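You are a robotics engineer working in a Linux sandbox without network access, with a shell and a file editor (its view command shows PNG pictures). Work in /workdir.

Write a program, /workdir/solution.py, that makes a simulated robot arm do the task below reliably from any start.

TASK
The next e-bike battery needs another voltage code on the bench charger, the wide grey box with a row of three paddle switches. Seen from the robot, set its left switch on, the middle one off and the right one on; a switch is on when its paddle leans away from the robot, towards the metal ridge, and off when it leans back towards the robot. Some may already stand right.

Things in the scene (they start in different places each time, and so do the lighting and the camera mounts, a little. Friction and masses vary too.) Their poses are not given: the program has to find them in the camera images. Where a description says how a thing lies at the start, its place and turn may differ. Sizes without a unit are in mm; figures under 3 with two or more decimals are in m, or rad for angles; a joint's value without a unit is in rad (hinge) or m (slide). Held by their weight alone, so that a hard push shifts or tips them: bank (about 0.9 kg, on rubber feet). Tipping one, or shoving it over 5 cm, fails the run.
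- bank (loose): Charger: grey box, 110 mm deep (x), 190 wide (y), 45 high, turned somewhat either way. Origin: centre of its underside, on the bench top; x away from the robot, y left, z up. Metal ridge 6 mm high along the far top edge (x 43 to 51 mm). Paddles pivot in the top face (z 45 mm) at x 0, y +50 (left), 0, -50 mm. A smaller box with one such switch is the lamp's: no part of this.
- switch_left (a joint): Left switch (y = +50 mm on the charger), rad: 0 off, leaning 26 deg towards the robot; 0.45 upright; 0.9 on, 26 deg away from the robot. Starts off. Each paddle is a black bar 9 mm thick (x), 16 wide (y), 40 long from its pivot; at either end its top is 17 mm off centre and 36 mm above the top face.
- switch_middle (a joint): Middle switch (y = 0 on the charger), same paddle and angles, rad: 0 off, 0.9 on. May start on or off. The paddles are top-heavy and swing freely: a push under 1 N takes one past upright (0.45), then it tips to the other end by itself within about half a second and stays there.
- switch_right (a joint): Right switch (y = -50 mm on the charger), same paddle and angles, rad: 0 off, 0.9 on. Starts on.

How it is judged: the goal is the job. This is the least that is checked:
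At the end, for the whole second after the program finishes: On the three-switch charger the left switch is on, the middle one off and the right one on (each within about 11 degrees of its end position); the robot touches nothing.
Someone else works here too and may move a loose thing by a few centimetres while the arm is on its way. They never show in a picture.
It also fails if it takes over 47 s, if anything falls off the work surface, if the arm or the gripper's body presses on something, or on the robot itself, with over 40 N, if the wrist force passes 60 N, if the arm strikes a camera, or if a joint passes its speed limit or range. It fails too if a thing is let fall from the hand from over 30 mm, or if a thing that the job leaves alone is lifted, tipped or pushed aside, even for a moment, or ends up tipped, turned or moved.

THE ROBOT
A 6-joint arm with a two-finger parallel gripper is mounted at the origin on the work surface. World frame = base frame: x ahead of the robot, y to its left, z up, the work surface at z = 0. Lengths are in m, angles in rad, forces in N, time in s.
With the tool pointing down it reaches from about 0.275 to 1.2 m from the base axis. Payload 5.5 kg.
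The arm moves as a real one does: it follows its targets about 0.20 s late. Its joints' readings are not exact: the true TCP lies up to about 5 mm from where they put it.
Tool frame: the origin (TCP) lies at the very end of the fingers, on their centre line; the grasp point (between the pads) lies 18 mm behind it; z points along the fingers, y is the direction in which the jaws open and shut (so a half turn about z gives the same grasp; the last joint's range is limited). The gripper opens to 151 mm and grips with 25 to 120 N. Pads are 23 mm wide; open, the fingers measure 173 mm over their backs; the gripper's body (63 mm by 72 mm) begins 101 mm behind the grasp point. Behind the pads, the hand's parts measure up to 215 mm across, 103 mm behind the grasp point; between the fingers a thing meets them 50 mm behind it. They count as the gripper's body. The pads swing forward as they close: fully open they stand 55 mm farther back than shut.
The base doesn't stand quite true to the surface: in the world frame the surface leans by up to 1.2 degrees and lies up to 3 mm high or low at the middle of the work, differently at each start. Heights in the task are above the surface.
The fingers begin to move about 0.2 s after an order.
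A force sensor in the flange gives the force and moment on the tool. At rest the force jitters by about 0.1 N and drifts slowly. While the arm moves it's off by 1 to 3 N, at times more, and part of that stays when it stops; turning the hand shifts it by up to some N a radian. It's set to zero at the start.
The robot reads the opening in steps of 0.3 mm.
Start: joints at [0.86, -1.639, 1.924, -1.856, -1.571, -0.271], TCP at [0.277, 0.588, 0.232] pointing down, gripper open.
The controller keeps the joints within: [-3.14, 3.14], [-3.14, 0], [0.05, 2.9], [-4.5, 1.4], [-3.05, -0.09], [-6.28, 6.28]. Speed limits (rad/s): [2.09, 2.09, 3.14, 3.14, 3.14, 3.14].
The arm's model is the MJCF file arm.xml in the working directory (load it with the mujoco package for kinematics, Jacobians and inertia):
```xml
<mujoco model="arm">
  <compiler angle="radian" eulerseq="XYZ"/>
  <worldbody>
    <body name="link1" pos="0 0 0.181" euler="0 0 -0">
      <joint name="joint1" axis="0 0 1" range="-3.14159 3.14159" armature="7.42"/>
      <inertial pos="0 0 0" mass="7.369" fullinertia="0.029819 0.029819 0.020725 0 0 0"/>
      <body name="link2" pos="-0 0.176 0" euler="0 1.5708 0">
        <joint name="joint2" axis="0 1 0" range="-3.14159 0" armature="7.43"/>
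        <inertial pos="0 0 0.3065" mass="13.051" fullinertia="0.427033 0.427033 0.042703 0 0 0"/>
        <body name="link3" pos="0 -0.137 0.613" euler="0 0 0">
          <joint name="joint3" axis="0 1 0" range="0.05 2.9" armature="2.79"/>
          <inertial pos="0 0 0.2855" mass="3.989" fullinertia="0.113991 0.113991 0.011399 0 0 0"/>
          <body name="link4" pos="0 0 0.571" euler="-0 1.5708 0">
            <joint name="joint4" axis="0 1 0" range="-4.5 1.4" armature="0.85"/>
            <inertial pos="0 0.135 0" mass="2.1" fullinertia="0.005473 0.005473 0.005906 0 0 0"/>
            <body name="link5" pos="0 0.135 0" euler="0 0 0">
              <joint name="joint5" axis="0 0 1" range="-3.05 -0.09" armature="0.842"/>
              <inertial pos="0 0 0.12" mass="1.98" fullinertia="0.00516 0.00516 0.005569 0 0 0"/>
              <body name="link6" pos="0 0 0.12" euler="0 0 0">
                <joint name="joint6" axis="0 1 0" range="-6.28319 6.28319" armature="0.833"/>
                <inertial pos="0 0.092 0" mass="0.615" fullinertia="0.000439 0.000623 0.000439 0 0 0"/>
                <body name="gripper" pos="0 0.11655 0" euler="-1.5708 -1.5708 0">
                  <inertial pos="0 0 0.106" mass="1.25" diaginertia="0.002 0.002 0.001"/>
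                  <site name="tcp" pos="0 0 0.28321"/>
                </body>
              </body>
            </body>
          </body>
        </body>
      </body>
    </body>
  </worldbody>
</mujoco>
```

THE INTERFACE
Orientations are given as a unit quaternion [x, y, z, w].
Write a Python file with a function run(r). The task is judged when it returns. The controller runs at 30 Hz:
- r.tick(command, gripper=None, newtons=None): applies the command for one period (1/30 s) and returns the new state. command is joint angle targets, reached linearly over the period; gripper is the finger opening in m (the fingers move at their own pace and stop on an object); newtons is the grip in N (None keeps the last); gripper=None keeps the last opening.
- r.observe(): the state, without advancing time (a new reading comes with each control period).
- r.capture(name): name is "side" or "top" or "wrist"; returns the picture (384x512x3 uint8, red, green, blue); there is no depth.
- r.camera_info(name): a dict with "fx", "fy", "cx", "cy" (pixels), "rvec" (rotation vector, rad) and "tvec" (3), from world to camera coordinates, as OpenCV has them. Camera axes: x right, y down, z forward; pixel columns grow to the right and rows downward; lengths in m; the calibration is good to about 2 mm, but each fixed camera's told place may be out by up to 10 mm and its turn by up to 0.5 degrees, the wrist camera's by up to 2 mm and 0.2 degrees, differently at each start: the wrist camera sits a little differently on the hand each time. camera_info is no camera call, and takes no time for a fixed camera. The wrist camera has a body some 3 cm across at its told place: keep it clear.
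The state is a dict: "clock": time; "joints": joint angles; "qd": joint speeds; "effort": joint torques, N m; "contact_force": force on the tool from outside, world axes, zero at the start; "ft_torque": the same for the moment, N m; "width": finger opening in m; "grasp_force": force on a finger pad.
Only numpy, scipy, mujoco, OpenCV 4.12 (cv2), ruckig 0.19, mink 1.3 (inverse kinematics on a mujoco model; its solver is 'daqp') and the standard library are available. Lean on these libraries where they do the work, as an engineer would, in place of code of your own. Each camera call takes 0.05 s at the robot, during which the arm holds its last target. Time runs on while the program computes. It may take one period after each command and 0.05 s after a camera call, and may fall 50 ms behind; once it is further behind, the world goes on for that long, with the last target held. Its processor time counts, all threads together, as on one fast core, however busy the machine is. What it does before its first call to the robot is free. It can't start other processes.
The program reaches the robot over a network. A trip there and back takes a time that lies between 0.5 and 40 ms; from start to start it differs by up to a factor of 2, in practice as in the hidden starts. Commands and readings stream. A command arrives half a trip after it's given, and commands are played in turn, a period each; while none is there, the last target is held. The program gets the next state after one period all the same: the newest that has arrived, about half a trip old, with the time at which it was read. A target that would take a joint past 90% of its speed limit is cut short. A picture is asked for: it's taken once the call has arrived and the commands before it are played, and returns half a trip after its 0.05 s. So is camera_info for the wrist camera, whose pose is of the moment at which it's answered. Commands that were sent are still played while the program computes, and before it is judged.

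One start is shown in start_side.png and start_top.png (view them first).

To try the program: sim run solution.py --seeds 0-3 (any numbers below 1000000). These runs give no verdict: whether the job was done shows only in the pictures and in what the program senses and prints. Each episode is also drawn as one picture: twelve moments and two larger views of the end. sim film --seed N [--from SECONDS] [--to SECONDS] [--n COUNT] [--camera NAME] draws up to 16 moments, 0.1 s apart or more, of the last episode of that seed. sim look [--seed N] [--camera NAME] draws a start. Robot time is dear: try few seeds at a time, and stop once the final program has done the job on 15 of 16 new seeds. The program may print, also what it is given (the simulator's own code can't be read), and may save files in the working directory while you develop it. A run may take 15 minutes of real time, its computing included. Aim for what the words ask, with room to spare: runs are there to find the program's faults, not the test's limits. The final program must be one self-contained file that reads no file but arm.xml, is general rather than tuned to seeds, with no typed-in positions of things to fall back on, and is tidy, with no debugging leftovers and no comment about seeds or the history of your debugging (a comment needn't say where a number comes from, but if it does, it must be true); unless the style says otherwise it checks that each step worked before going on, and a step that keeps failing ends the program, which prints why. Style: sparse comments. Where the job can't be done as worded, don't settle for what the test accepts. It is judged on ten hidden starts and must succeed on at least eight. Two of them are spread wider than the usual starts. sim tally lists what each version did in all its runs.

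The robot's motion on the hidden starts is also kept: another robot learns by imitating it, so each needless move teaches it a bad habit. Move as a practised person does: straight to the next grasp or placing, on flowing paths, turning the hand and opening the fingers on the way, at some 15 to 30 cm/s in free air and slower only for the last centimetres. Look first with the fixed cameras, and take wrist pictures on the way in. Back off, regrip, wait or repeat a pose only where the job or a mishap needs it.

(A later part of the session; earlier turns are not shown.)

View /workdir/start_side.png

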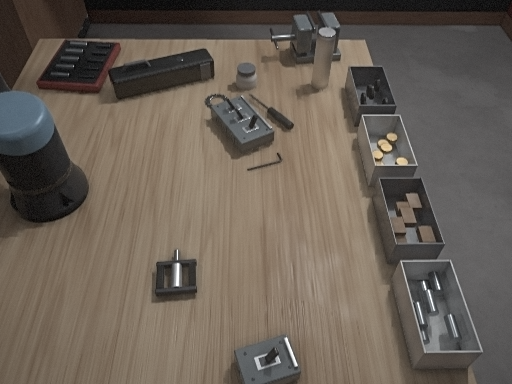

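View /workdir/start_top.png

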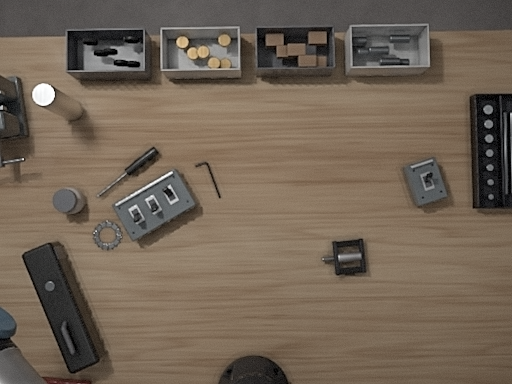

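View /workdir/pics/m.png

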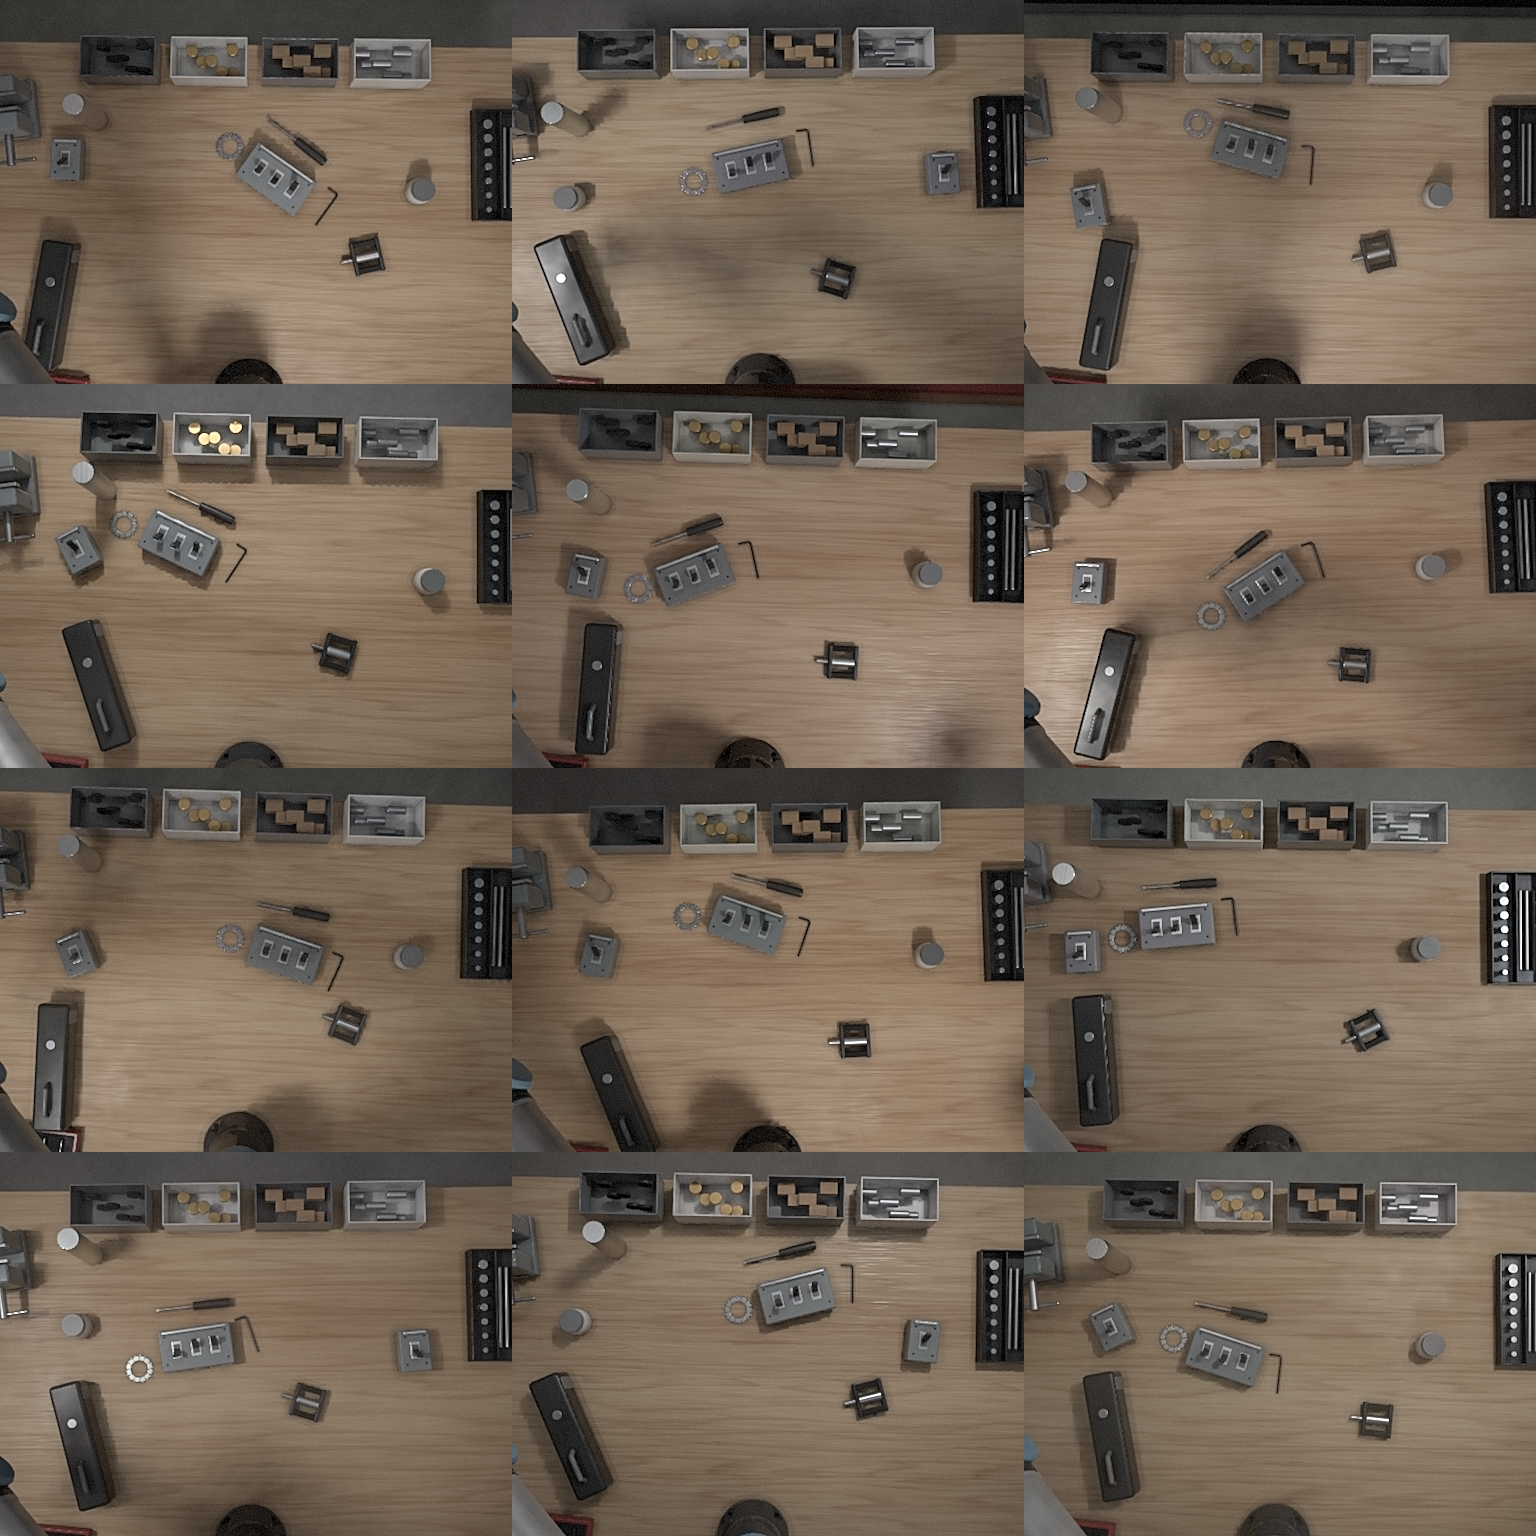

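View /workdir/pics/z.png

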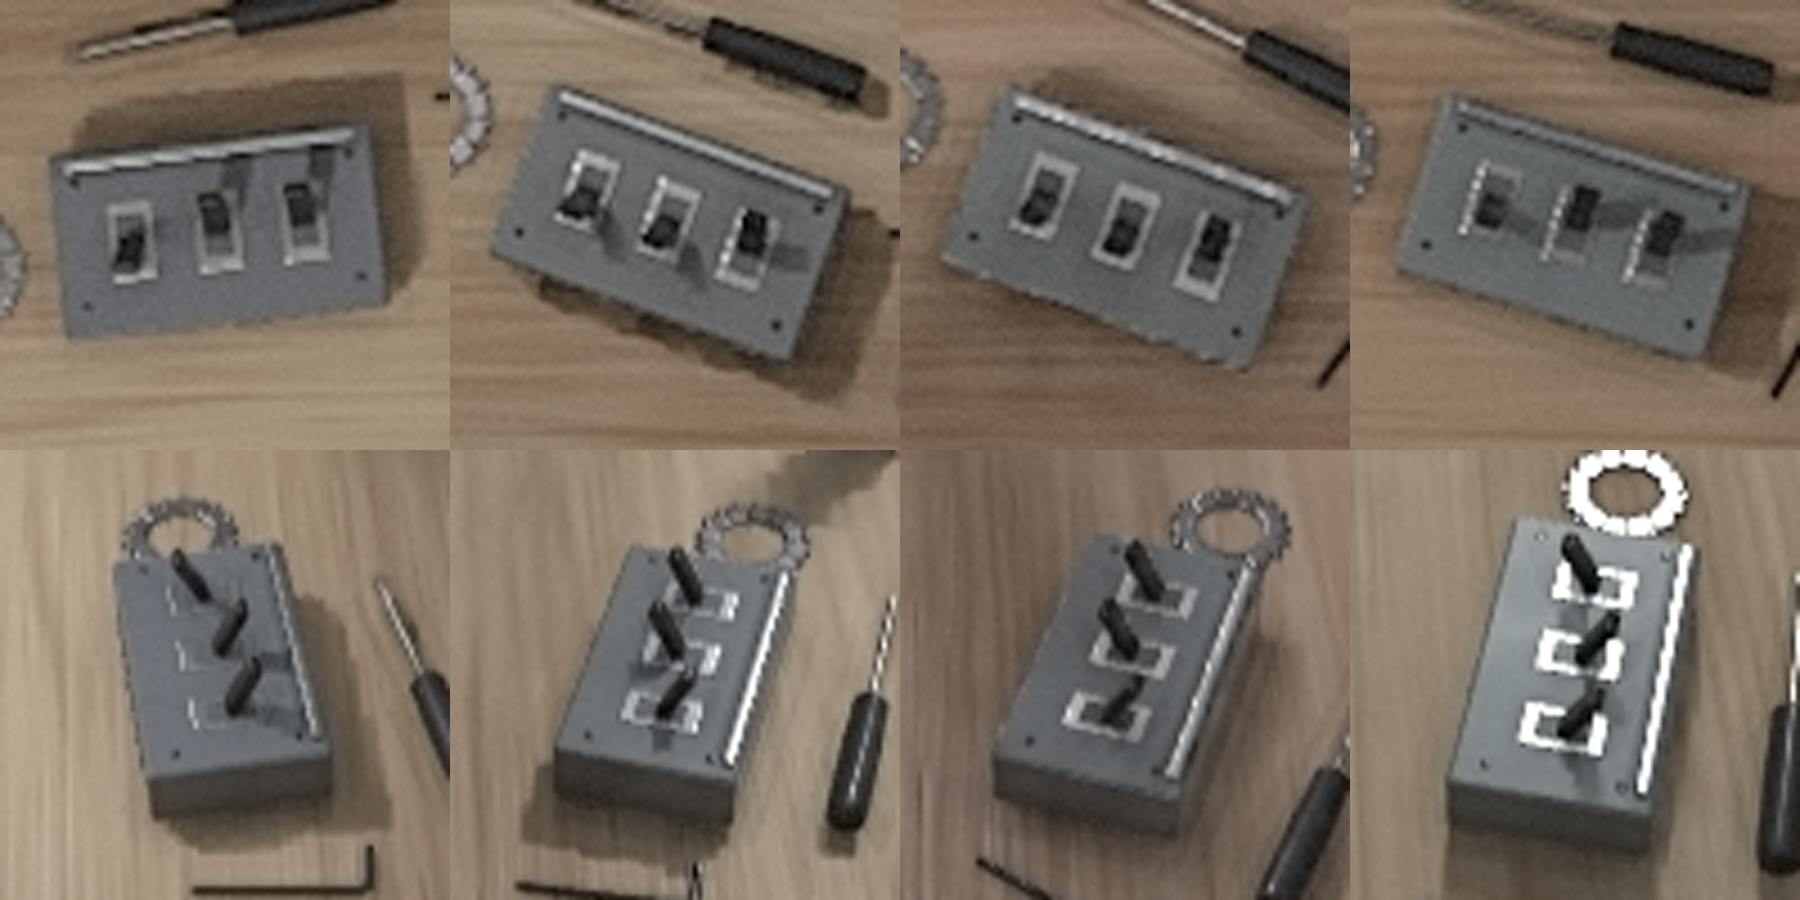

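```bash
cd /workdir; cat > base.py <<'E'
import cv2, mujoco, numpy as np, pickle, time
from scipy.spatial.transform import Rotation as Rot
cv2.setNumThreads(1)
DT=1/30
def rz(a): c,s=np.cos(a),np.sin(a); return np.array([[c,-s,0],[s,c,0],[0,0,1.]])
def cam(i):
    return np.array([[i['fx'],0,i['cx']],[0,i['fy'],i['cy']],[0,0,1]]),cv2.Rodrigues(np.array(i['rvec']))[0],np.array(i['tvec'])
def coarse(img,K,R,t,show=False):
    res=.005;x0,y0=.2,-.65;nx,ny=160,260
    H=K@np.c_[R[:,1]*res,R[:,0]*res,R@[x0,y0,.045]+t]
    f=cv2.GaussianBlur(img,(0,0),.8).astype(np.float32)
    w=cv2.warpPerspective(f,H,(ny,nx),flags=cv2.INTER_LINEAR|cv2.WARP_INVERSE_MAP,borderMode=cv2.BORDER_REPLICATE)
    s=w.sum(2)+10
    grey=np.clip((.11-(w[...,0]-w[...,2])/s)/.08,0,1).astype(np.float32)
    L=np.log(s).astype(np.float32)
    g=np.arange(-27,28)*res;Y,X=np.meshgrid(g,g)
    best=None;allb=0
    for a in np.radians(np.arange(-70,71,5)):
        x=np.cos(a)*X+np.sin(a)*Y;y=-np.sin(a)*X+np.cos(a)*Y
        d=np.maximum(abs(x)-.055,abs(y)-.095)
        i=d<-.002;o=(d>.003)&(d<.022)
        T=(i/i.sum()-o/o.sum()).astype(np.float32)
        p=(abs(x)<.016)&(abs((y+.025)%.05-.025)<.006)&(abs(y)<.07)
        q=(d<-.006)&(x<.038)&((abs(x)>.028)|(abs((y+.025)%.05-.025)>.013))
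        T2=(q/q.sum()-p/p.sum()).astype(np.float32)
        s1=cv2.filter2D(grey,-1,T);s2=cv2.filter2D(L,-1,T2)
        sc=s1+np.clip(s2,-.5,.5)
        allb=np.maximum(allb,sc)
        _,m,_,(u,v)=cv2.minMaxLoc(sc)
        if best is None or m>best[0]:best=(m,x0+v*res,y0+u*res,a,s1[v,u],s2[v,u],u,v)
    cv2.circle(allb,best[-2:],20,0,-1)
    return best[:6],allb.max()
E
for s in $(seq 16 45); do sim look --seed $s --camera top >/dev/null; done
python - <<'E'
from base import *
import glob
d=pickle.load(open(sorted(glob.glob('data/g_*'))[0],'rb'))
for i in range(2,44):
    im=cv2.imread(f'pics/look_{i}.png')[:,:,::-1].copy()
    t=time.time();b,s=coarse(im,*cam(d['top'][1]));print(i+2,np.round(b,3),round(float(s),2),round(time.time()-t,3))
E
```

```text
4 [ 1.447  0.555 -0.065 -0.611  0.947  0.539] 0.97 0.234
5 [1.317 0.59  0.035 0.262 0.822 0.495] 1.02 0.163
6 [ 1.357  0.64   0.065 -0.262  0.857  0.503] 0.93 0.171
7 [ 1.405  0.615  0.19  -0.436  0.928  0.478] 0.99 0.156
8 [1.396 0.53  0.185 0.349 0.921 0.475] 1.03 0.146
9 [1.449 0.495 0.03  0.611 0.949 0.518] 1.03 0.173
10 [ 1.42   0.535 -0.085 -0.262  0.92   0.5  ] 1.03 0.177
11 [ 1.46   0.615  0.045 -0.349  0.978  0.482] 0.98 0.174
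12 [1.303 0.615 0.26  0.087 0.905 0.398] 0.98 0.143
13 [1.347 0.52  0.145 0.175 0.856 0.491] 0.96 0.14
14 [ 1.333  0.645 -0.09   0.262  0.833  0.533] 0.98 0.133
15 [ 1.187  0.495  0.135 -0.262  0.803  0.384] 0.87 0.143
16 [1.349 0.435 0.08  0.087 0.849 0.52 ] 0.96 0.138
17 [ 1.316  0.475 -0.15  -0.436  0.827  0.49 ] 0.86 0.142
18 [ 1.43   0.555  0.11  -0.087  0.93   0.505] 0.93 0.177
19 [ 1.391  0.505 -0.05  -0.436  0.917  0.474] 0.98 0.178
20 [ 1.331  0.46  -0.005  0.087  0.838  0.494] 0.84 0.178
21 [1.324 0.605 0.215 0.262 0.824 0.535] 0.9 0.179
22 [ 1.329  0.485 -0.07   0.262  0.829  0.526] 0.93 0.184
23 [1.359 0.595 0.125 0.087 0.95  0.409] 1.05 0.182
24 [ 1.43   0.61  -0.035 -0.262  0.93   0.506] 0.95 0.174
25 [ 1.312  0.515 -0.07  -0.087  0.891  0.421] 0.86 0.176
26 [ 1.356  0.515 -0.03   0.349  0.93   0.426] 0.92 0.165
27 [ 1.352  0.63  -0.12   0.087  0.897  0.455] 0.95 0.173
28 [1.368 0.52  0.205 0.175 0.868 0.539] 0.95 0.176
29 [1.229 0.61  0.    0.087 0.828 0.401] 0.96 0.133
30 [ 1.382  0.48  -0.1    0.262  0.892  0.49 ] 0.95 0.139
31 [ 1.423  0.525 -0.08  -0.436  0.923  0.522] 1.03 0.173
32 [ 1.351  0.65  -0.015 -0.087  0.851  0.518] 0.97 0.176
33 [1.46  0.585 0.05  0.    0.96  0.531] 0.84 0.175
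34 [ 1.278  0.48   0.165 -0.175  0.893  0.385] 0.95 0.169
35 [1.184 0.625 0.    0.175 0.766 0.418] 0.92 0.169
36 [ 1.413  0.64   0.01  -0.349  0.924  0.488] 0.79 0.169
37 [ 1.318  0.505 -0.055 -0.175  0.818  0.612] 0.93 0.168
38 [ 1.396  0.625 -0.185 -0.349  0.896  0.523] 0.88 0.17
39 [ 1.376  0.615  0.14  -0.262  0.876  0.627] 0.8 0.171
40 [ 1.255  0.53   0.025 -0.436  0.852  0.403] 0.94 0.172
41 [1.351 0.625 0.24  0.436 0.935 0.416] 0.87 0.171
42 [ 1.374  0.64  -0.08  -0.262  0.924  0.45 ] 0.87 0.165
43 [ 1.416  0.59  -0.25   0.087  0.943  0.472] 0.97 0.158
44 [ 1.356  0.615  0.095 -0.262  0.909  0.447] 1.06 0.154
45 [ 1.336  0.57  -0.175  0.436  0.87   0.466] 0.96 0.16
```

```bash
cd /workdir; cat base.py > explore.py; cat >> explore.py <<'E'
m=mujoco.MjModel.from_xml_path('arm.xml');dd=mujoco.MjData(m)
def fk(q):
    dd.qpos[:]=q;mujoco.mj_kinematics(m,dd);mujoco.mj_comPos(m,dd)
    return dd.site_xpos[0].copy(),dd.site_xmat[0].reshape(3,3).copy()
def ik(q,p):
    Rd=rz(p[3])@np.diag([1,-1,-1.]);J=np.zeros((6,6));q=q.copy()
    for _ in range(4):
        x,R=fk(q);mujoco.mj_jacSite(m,dd,J[:3],J[3:],0)
        q+=np.linalg.solve(J,np.r_[p[:3]-x,Rot.from_matrix(Rd@R.T).as_rotvec()])
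    return q
def run(r):
    s=r.observe();D={'log':[],'pics':[],'s':s}
    D['wi']=r.camera_info('wrist')
    for c in('top','side'):D[c]=(r.capture(c),r.camera_info(c))
    b,_=coarse(D['top'][0],*cam(D['top'][1]));D['b']=b;print(b)
    q=np.array(s['joints']);x,R=fk(q);p=np.r_[x,np.arctan2(R[1,0],R[0,0])]
    def loc(x,y,z):return np.r_[np.array([b[1],b[2],0])+rz(b[3])@[x,y,z],b[3]]
    for g,T,n in((loc(-.045,.05,.15),3.,12),(loc(-.045,.05,.105),.8,8),(loc(-.045,.05,.105),.5,14),(loc(.045,0,.105),1.,15),(loc(0,0,.15),1.,15),(loc(0,0,.15),.5,15)):
        N=int(T*30)
        for k in range(1,N+1):
            u=k/N;u=u**3*(10-15*u+6*u*u);q=ik(q,p+(g-p)*u)
            s=r.tick(q,gripper=0.,newtons=25);D['log'].append((s,q))
            if k%n==0:
                im=r.capture('wrist');s2=r.observe();D['pics'].append((im,s,s2,len(D['log'])))
        p=g
    D['end']=(r.capture('side'),r.capture('top'),r.camera_info('wrist'),r.observe())
    pickle.dump(D,open('/workdir/data/e_%.3f_%.3f.pkl'%(b[1],b[2]),'wb'))
E
sim run explore.py --seeds 0-3; ls data pics | grep -v look
```

```text
seed 0: ran (9.59 s, 0.08 s of it while the program computed)
  peaks (forces smoothed over 0.04 s; joint_speed as a share of its limit): {'wrist_N': 2.61, 'joint_speed': 0.33}
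  printed:
    (1.4513654708862305, 0.56, 0.020000000000000018, np.float64(-0.3490658503988659), np.float32(0.9513655), np.float32(0.55319333))
seed 1: ran (9.78 s, 0.1 s of it while the program computed)
  peaks (forces smoothed over 0.04 s; joint_speed as a share of its limit): {'wrist_N': 2.17, 'joint_speed': 0.26}
  printed:
    (1.3427789211273193, 0.48500000000000004, 0.13, np.float64(0.17453292519943295), np.float32(0.8427789), np.float32(0.51940346))
seed 2: ran (9.76 s, 0.08 s of it while the program computed)
  peaks (forces smoothed over 0.04 s; joint_speed as a share of its limit): {'wrist_N': 3.35, 'joint_speed': 0.42}
  printed:
    (1.471205711364746, 0.595, -0.10499999999999998, np.float64(-0.2617993877991494), np.float32(0.9712058), np.float32(0.53361905))
seed 3: ran (9.6 s, 0.14 s of it while the program computed)
  peaks (forces smoothed over 0.04 s; joint_speed as a share of its limit): {'wrist_N': 2.16, 'joint_speed': 0.27}
  printed:
    (1.3602681159973145, 0.585, 0.11499999999999999, np.float64(-0.2617993877991494), np.float32(0.86026806), np.float32(0.5090578))
seed 0 drawn, picture: /workdir/pics/film_8_0.png
seed 1 drawn, picture: /workdir/pics/film_8_1.png
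seed 2 drawn, picture: /workdir/pics/film_8_2.png
seed 3 drawn, picture: /workdir/pics/film_8_3.png
4 run
data:
e_0.485_0.130.pkl
e_0.560_0.020.pkl
e_0.585_0.115.pkl
e_0.595_-0.105.pkl
g_1799216842819836220.pkl
g_1799216843018700793.pkl
g_1799216843415169126.pkl
g_1799216843436099087.pkl

pics:
film_8_0.png
film_8_1.png
film_8_2.png
film_8_3.png
m.png
z.png
```

```bash
cd /workdir; python - <<'E'
from base import *
D=pickle.load(open('data/e_0.560_0.020.pkl','rb'))
ims=[p[0] for p in D['pics']];print(len(ims))
for p in D['pics']:print(p[3],p[1]['clock'],p[2]['clock'],D['log'][min(p[3],len(D['log'])-1)][0]['clock'])
ims=ims[2:14]
cv2.imwrite('pics/m.png',np.vstack([np.hstack(ims[i:i+3]) for i in range(0,12,3)])[:,:,::-1])
E
```

View /workdir/pics/m.png

View /workdir/pics/film_8_0.png

```text
16
12 0.6333 0.7 0.7333
24 1.1 1.1667 1.2
36 1.5667 1.6333 1.6667
48 2.0333 2.1083 2.1417
60 2.5083 2.575 2.6083
72 2.975 3.0417 3.075
84 3.4417 3.5083 3.5417
98 3.975 4.05 4.0833
106 4.3167 4.3833 4.4167
114 4.65 4.7167 4.75
128 5.1833 5.25 5.2833
144 5.7833 5.8583 5.8917
159 6.3583 6.425 6.4583
174 6.925 6.9917 7.025
189 7.4917 7.5583 7.5917
204 8.0583 8.1333 8.0583
```

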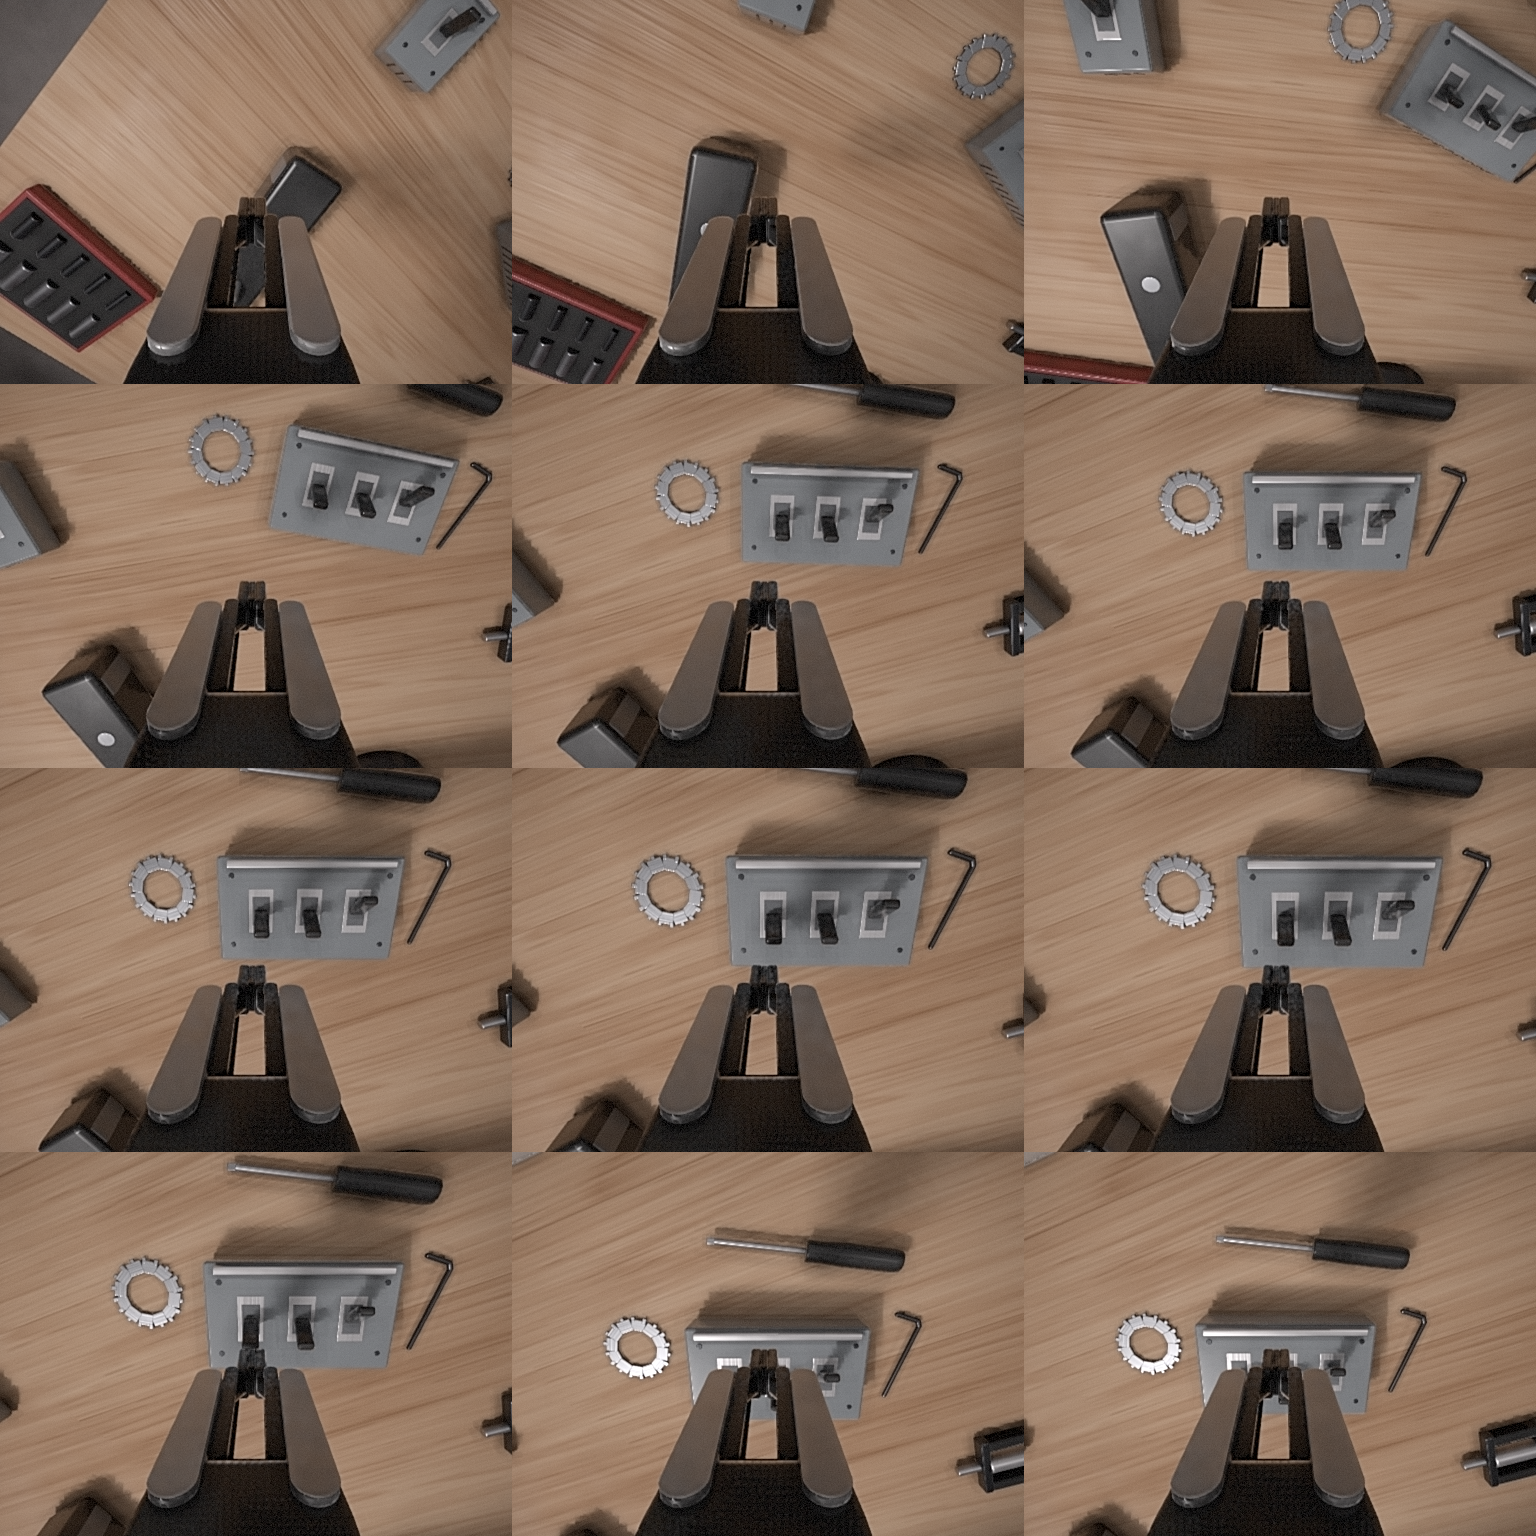

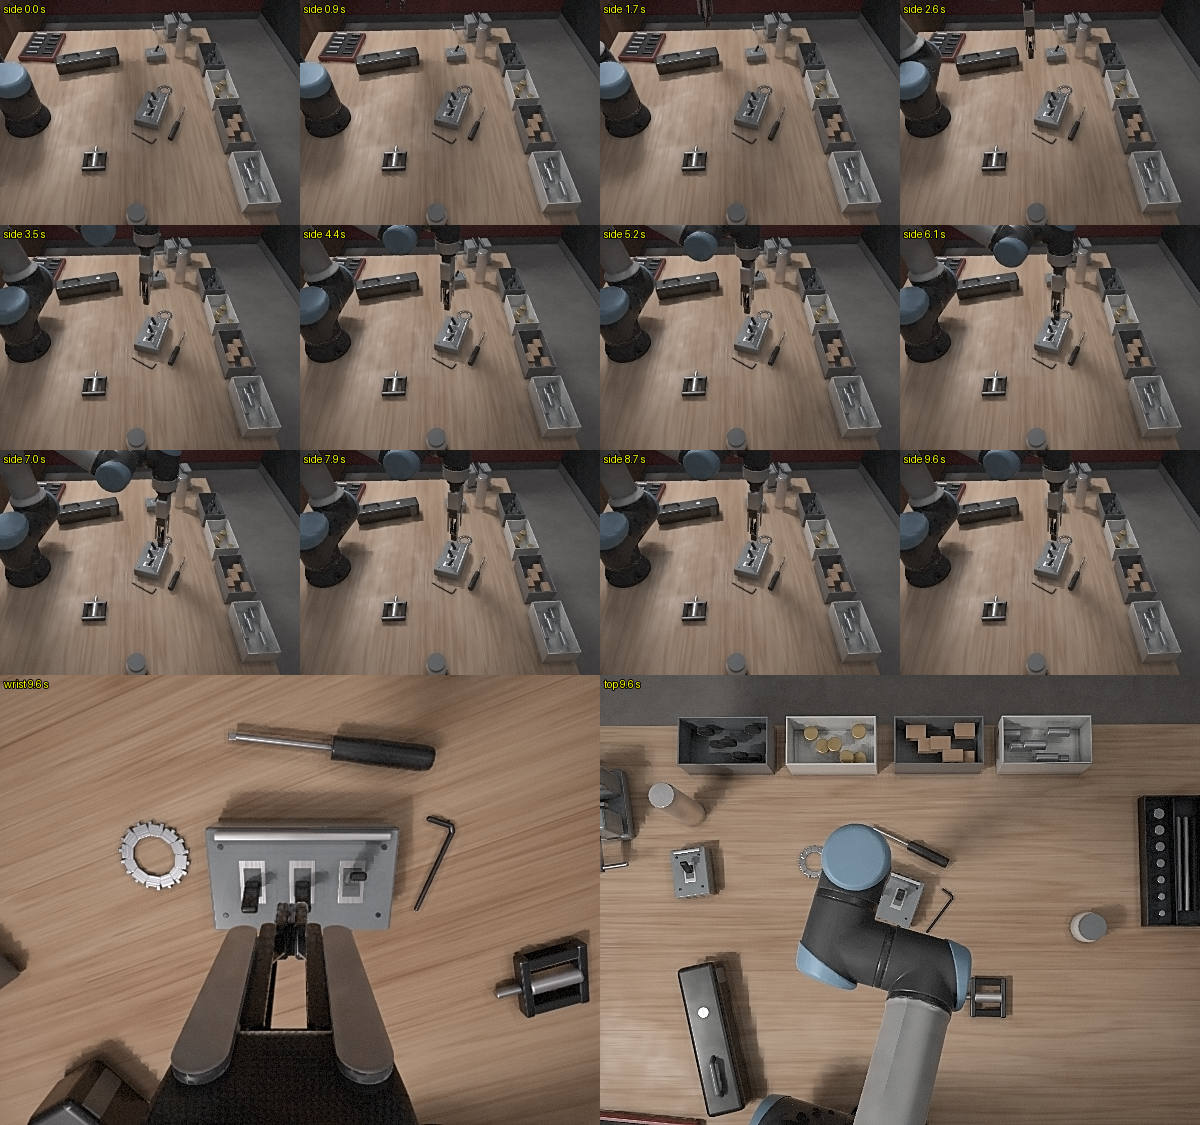

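```bash
cd /workdir; python - <<'E'
from base import *
import glob
L=[]
for f in sorted(glob.glob('data/e_*')):
    D=pickle.load(open(f,'rb'))
    L.append(np.hstack([cv2.resize(D['pics'][k][0][50:250,170:470],None,fx=2.5,fy=2.5,interpolation=cv2.INTER_CUBIC) for k in (10,15)]))
cv2.imwrite('pics/m.png',np.vstack(L)[:,:,::-1])
E
```

View /workdir/pics/m.png

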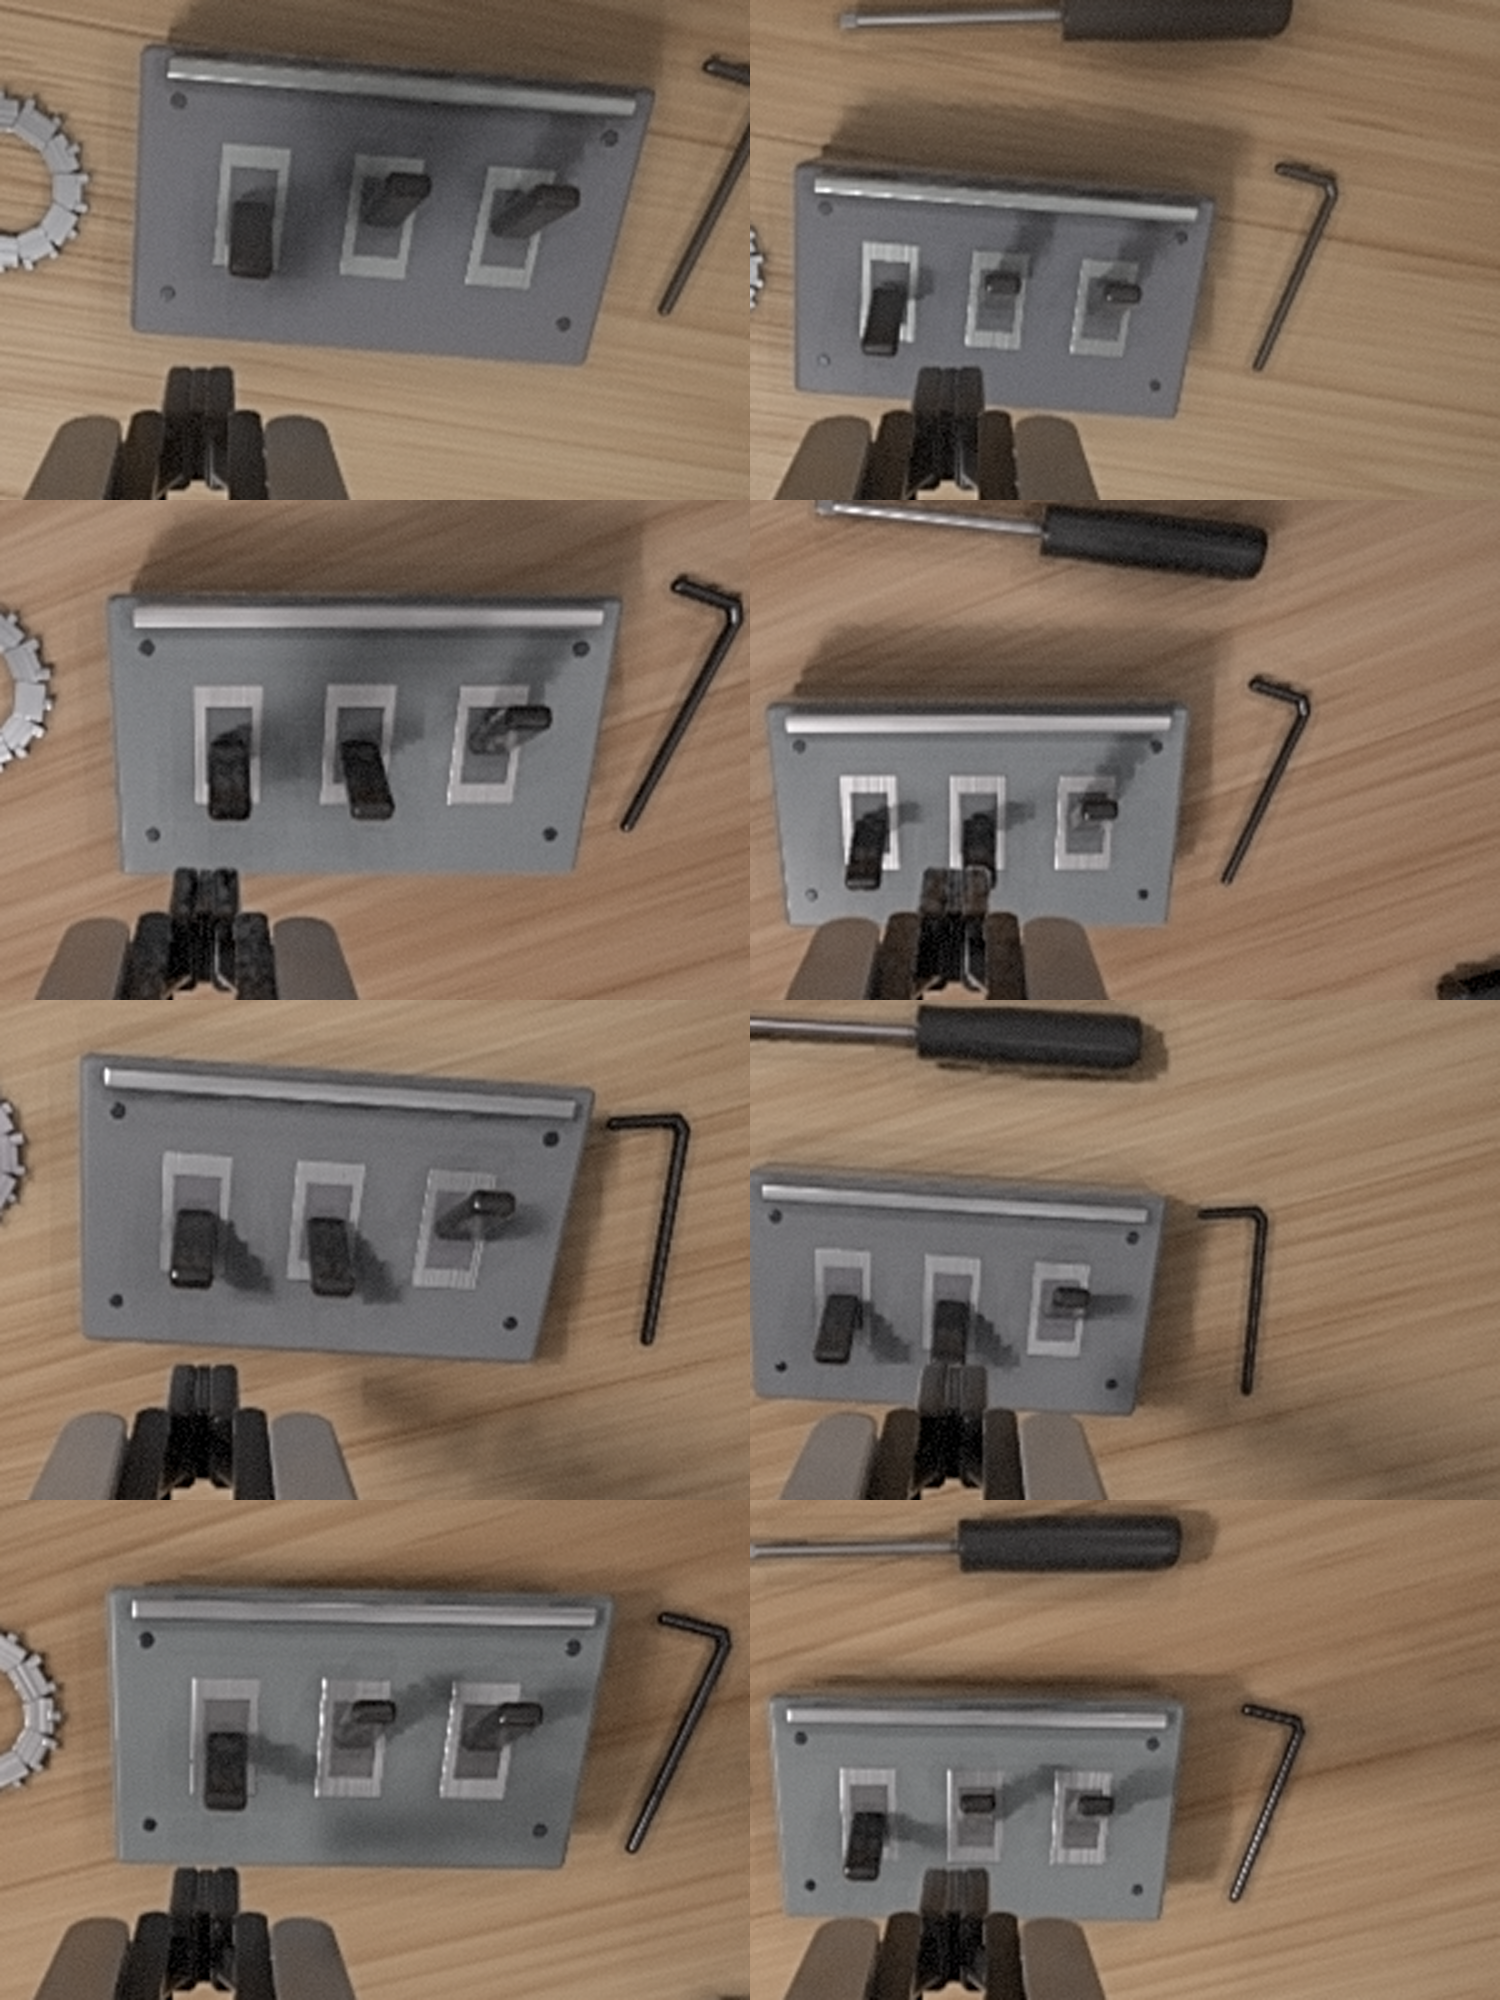

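```bash
cd /workdir; cat > fit0.py <<'E'
from explore import *
import glob,itertools
HALF=np.array([.055,.095,.0225])
HAND=np.zeros((384,512),np.uint8)
cv2.fillPoly(HAND,[np.array([(234,191),(271,191),(273,207),(309,209),(352,335),(375,384),(110,384),(138,335),(195,209),(232,207)])],1)
def proj(P,pose,C):
    K,R,t=C;W=(P@rz(pose[3]).T+pose[:3])@R.T+t;W=W@K.T;return W[...,:2]/W[...,2:]
def samp(a,uv):
    uv=uv.astype(np.float32);return cv2.remap(a,uv[...,0],uv[...,1],cv2.INTER_LINEAR,borderMode=cv2.BORDER_CONSTANT,borderValue=np.nan)
def outline(pose,C):
    eye=rz(pose[3]).T@(-C[1].T@C[2]-pose[:3])-[0,0,HALF[2]]
    P=[];Dr=[]
    for a,b,c in((0,1,2),(1,0,2),(2,0,1)):
        for sb,sc in itertools.product((-1,1),repeat=2):
            if (sb*eye[b]>HALF[b])!=(sc*eye[c]>HALF[c]):
                s=np.arange(-HALF[a]+.006,HALF[a]-.005,.004);p=np.zeros((len(s),3));p[:,a]=s;p[:,b]=sb*HALF[b];p[:,c]=sc*HALF[c]
                P.append(p+[0,0,HALF[2]]);Dr.append(np.tile(np.eye(3)[a],(len(s),1)))
    return np.vstack(P),np.vstack(Dr)
def fit(img,pose,C,mask=True,reach=(20,12,6,4,4)):
    f=cv2.GaussianBlur(img.astype(np.float32),(0,0),.8);ch=(f[...,0]-f[...,2])/(f.sum(2)+10)
    if mask:ch[HAND>0]=np.nan
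    pose=pose.copy()
    for n in reach:
        P,Dr=outline(pose,C);uv=proj(P,pose,C);t=proj(P+.001*Dr,pose,C)-uv;nr=t[:,::-1]*[1,-1];nr/=np.linalg.norm(nr,axis=1)[:,None]
        nr*=np.sign(((uv-uv.mean(0))*nr).sum(1))[:,None]
        s=np.arange(-n-2,n+2.1,.5);pr=samp(ch,uv[:,None]+s[:,None]*nr[:,None])
        g=np.nan_to_num(pr[:,6:]-pr[:,:-6]);s=s[3:-3];k=g.argmax(1);top=g.max(1)
        w=np.clip(g-.6*top[:,None],0,None)*(abs(s-s[k][:,None])<3);off=(w*s).sum(1)/(w.sum(1)+1e-9)
        vis=np.isfinite(pr[:,len(s)//2+3]);ok=(top>.04)&vis
        if ok.sum()<10:return pose,0,0
        J=np.stack([((proj(P,pose+1e-4*e,C)-uv)*nr).sum(1)/1e-4 for e in np.eye(4)],1)
        d=np.zeros(4);wt=ok*1.
        for _ in range(6):
            d=np.linalg.solve((J.T*wt)@J+np.diag([1e2,1e2,1e4 if mask else 1e9,1]),(J.T*wt)@off);res=off-J@d;wt=ok/(1+(res/(n/8))**2)
        pose+=d
    return pose,(ok&(abs(res)<1)).sum()/vis.sum(),vis.mean()
def wcam(D,q):
    K,R,t=cam(D['wi']);x0,R0=fk(D['s']['joints']);x,Rt=fk(q)
    Rc=R@R0@Rt.T;pc=x+Rt@R0.T@(-R.T@t-x0);return K,Rc,-Rc@pc
if __name__=='__main__':
  np.set_printoptions(precision=1,suppress=True,linewidth=200)
  for f in sorted(glob.glob('data/e_*')):
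    D=pickle.load(open(f,'rb'));b=D['b'];p0=np.array([b[1],b[2],0,b[3]]);print(f)
    for n,im,i in(('top',*D['top']),('side',*D['side']),('side end',D['end'][0],D['side'][1])):
        p,a,v=fit(im,p0,cam(i),False,(8,6,4,4));print(n,p*1000,round(a,2))
    for im,s1,s2,k in D['pics'][4:]:
        out=[]
        for q in (s1['joints'],s2['joints']):
            p,a,v=fit(im,p0,wcam(D,q));out.append(p*1000)
        print(round(s2['clock'],2),round(s2['clock']-s1['clock'],3),fk(q)[0]*1000,*out,round(a,2),round(v,2))
E
python fit0.py
```

```text
data/e_0.485_0.130.pkl
top [481.3 128.7  -0.   99.7] 0.82
side [490.3 144.2  -0.   78.4] 0.52
side end [490.2 144.1  -0.   76.5] 0.56
2.66 0.083 [389.  288.9 173.2] [492.5 115.   -4.4 104.1] [491.1  91.4  -8.2  60.5] 0.77 0.97
3.13 0.075 [416.2 214.8 158.5] [490.7 115.   -4.4 101.3] [491.9 102.   -6.7  75.9] 0.89 1.0
3.61 0.075 [429.7 177.8 151.2] [491.1 115.1  -1.4  95.5] [491.9 110.9  -2.1  86.9] 0.89 1.0
4.16 0.083 [432.1 171.5 147. ] [491.3 113.7  -1.1  92.7] [491.4 113.6  -3.4  92.6] 0.91 1.0
4.5 0.075 [432.2 171.4 127.6] [491.4 113.8   0.6  92.9] [491.4 113.8  -5.9  93. ] 0.94 1.0
4.84 0.075 [431.9 171.4 108.2] [491.7 113.9   0.1  92.2] [491.6 113.9  -2.8  92.2] 0.92 1.0
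5.39 0.083 [432.  171.4 105. ] [491.7 113.9  -1.   92.9] [491.7 113.9  -1.   92.9] 0.95 1.0
6.0 0.075 [458.2 162.5 105.2] [488.2 114.7  -1.6  91.8] [498.1 111.3  -1.5  91.8] 0.93 0.93
6.58 0.075 [524.4 139.5 105.1] [479.  113.3  -1.4  87.3] [483.6 111.6  -1.5  88.5] 0.52 0.68
7.16 0.083 [516.7 135.6 117.7] [485.4 113.   -3.   91.8] [480.7 112.2   2.2  91.4] 0.45 0.71
7.73 0.075 [487.4 130.4 147.8] [488.8 113.3  -2.7  90.1] [486.7 112.9  -0.6  90.1] 0.86 0.76
8.31 0.075 [485. 130. 150.] [488.4 113.2  -1.6  93. ] [488.4 113.2  -1.6  92.9] 0.85 0.76
data/e_0.560_0.020.pkl
top [ 557.4   19.2   -0.  -362.5] 0.94
side [ 545.4   20.8   -0.  -304.1] 0.41
side end [ 546.4   22.9   -0.  -305.7] 0.34
2.58 0.067 [461.9 227.8 173.5] [ 553.9   13.    -5.1 -341.5] [ 550.6  -10.6   -8.2 -395.5] 0.85 0.81
3.04 0.067 [508.4 135.3 158.5] [ 550.1   16.1   -0.8 -342.7] [ 551.5    2.6   -2.8 -377.5] 0.89 1.0
3.51 0.067 [530.9  90.2 151.2] [ 551.1   15.9    2.5 -349.3] [ 552.2   11.7    1.8 -360.8] 0.99 1.0
4.05 0.075 [534.9  82.4 147. ] [ 551.1   14.8    2.6 -352.1] [ 551.2   14.7    0.5 -352.3] 0.94 1.0
4.38 0.067 [535.   82.3 127.6] [ 551.4   14.8    3.6 -353.8] [ 551.4   14.7   -2.3 -353.8] 0.93 0.93
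4.72 0.067 [534.7  82.4 108.2] [ 551.5   14.7    2.6 -354.6] [ 551.4   14.7    0.  -354.6] 0.93 0.93
5.25 0.067 [534.8  82.4 105. ] [ 551.5   14.7    1.9 -354.1] [ 551.5   14.7    1.9 -354.1] 0.93 0.93
5.86 0.075 [553.9  60.6 105.1] [ 547.    17.8    1.2 -345.4] [ 554.1    9.8    1.2 -345.4] 0.84 0.82
6.42 0.067 [598.9   8.6 105.1] [ 537.5   20.1    2.  -350.5] [ 540.3   16.8    2.  -350.6] 0.72 0.67
6.99 0.067 [590.8   8.8 117.1] [ 549.    15.3    1.1 -359.7] [ 545.2   16.7    5.2 -360.1] 0.54 0.7
7.56 0.067 [562.3  19.2 147.8] [ 546.6   16.2    1.5 -362.3] [ 544.9   16.9    3.3 -362.2] 0.81 0.75
8.13 0.075 [560.  20. 150.] [ 546.6   16.2    2.3 -352.7] [ 546.6   16.2    2.3 -352.6] 0.83 0.75
data/e_0.585_0.115.pkl
top [ 586.3  114.7   -0.  -339.9] 0.86
side [ 589.6  110.    -0.  -282.4] 0.34
side end [ 589.9  110.6   -0.  -283. ] 0.35
2.62 0.067 [475.6 293.8 173.5] [ 589.6  119.2   -7.1 -316.1] [ 589.9   98.1  -10.1 -366.9] 0.85 0.95
3.08 0.067 [525.9 218.2 158.6] [ 587.2  121.8   -0.5 -319.6] [ 590.2  109.9   -2.4 -352.4] 0.97 1.0
3.55 0.067 [550.3 181.3 151.3] [ 587.5  119.6   -2.4 -322.2] [ 589.  116.   -3. -333.] 1.0 1.0
4.08 0.067 [554.6 175.  147.3] [ 587.8  118.8   -2.1 -325.6] [ 587.9  118.7   -3.8 -325.8] 0.99 1.0
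4.42 0.067 [554.7 174.9 127.7] [ 587.9  118.6   -0.9 -325.1] [ 587.9  118.6   -6.9 -325.1] 0.98 1.0
4.74 0.058 [554.4 174.9 108.5] [ 588.1  118.7   -1.7 -325.3] [ 588.   118.7   -4.  -325.3] 0.98 1.0
5.28 0.067 [554.5 174.9 105. ] [ 588.1  118.9   -2.3 -325.6] [ 588.1  118.8   -2.3 -325.7] 0.94 1.0
5.88 0.067 [574.5 155.8 105.1] [ 585.2  120.7   -1.  -323.4] [ 592.1  114.2   -0.8 -323.4] 0.82 0.87
6.44 0.067 [624.8 107.  105. ] [ 575.2  123.5   -1.4 -323.2] [ 578.2  120.5   -1.4 -323.2] 0.54 0.72
7.01 0.067 [616.7 106.5 117.1] [ 577.8  122.1   -2.1 -324.3] [ 573.8  123.1    2.  -324.6] 0.62 0.71
7.58 0.067 [587.4 114.4 147.8] [ 583.7  120.    -1.5 -325.3] [ 581.9  120.5    0.4 -325.3] 0.85 0.75
8.14 0.067 [585. 115. 150.] [ 583.6  120.    -0.8 -323.8] [ 583.6  120.    -0.8 -323.8] 0.84 0.76
data/e_0.595_-0.105.pkl
top [ 600.7 -107.3   -0.  -280.5] 0.69
side [ 604.1  -88.2   -0.  -271.5] 0.65
side end [ 600.8 -100.1   -0.  -273. ] 0.68
2.63 0.075 [483.6 137.1 173.6] [ 594.1 -115.   -17.1 -267.7] [ 606.3  -98.2  -20.7 -325.8] 0.43 0.81
3.11 0.075 [535.2  21.3 158.6] [ 587.7 -107.1   -3.6 -270.2] [ 589.8 -126.1   -5.8 -307.2] 1.0 1.0
3.58 0.075 [560.2 -35.4 151.3] [ 588.5 -108.6   -2.3 -274.5] [ 590.  -114.7   -3.  -286.9] 1.0 1.0
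4.13 0.083 [564.6 -45.  147. ] [ 588.8 -110.4   -2.2 -280.6] [ 589.  -110.5   -4.4 -280.8] 0.99 1.0
4.47 0.075 [564.6 -45.1 127.6] [ 589.  -110.4   -0.9 -279.7] [ 588.9 -110.4   -7.5 -279.7] 0.99 1.0
4.82 0.075 [564.4 -45.  108.2] [ 589.1 -110.4   -1.8 -278.2] [ 589.1 -110.3   -4.6 -278.2] 0.98 0.93
5.36 0.075 [564.5 -45.1 105. ] [ 589.2 -110.3   -2.5 -277.2] [ 589.2 -110.3   -2.5 -277.1] 0.97 0.92
5.97 0.083 [585.4 -65.1 105.1] [ 585.3 -107.9   -2.8 -275.9] [ 593.9 -116.1   -2.7 -275.9] 0.81 0.84
6.56 0.083 [ 635.  -113.3  105.1] [ 575.  -105.6   -2.3 -272.5] [ 578.8 -109.3   -2.4 -272.6] 0.74 0.67
7.13 0.075 [ 626.7 -113.5  117.1] [ 577.7 -107.2   -3.5 -275. ] [ 573.3 -106.1    1.1 -275. ] 0.74 0.68
7.71 0.075 [ 597.4 -105.6  147.8] [ 586.3 -109.8   -3.1 -272.8] [ 584.2 -109.2   -1.  -272.8] 0.74 0.75
8.28 0.075 [ 595. -105.  150.] [ 585.6 -109.7   -2.1 -276.2] [ 585.5 -109.7   -2.1 -276.1] 0.73 0.75
```

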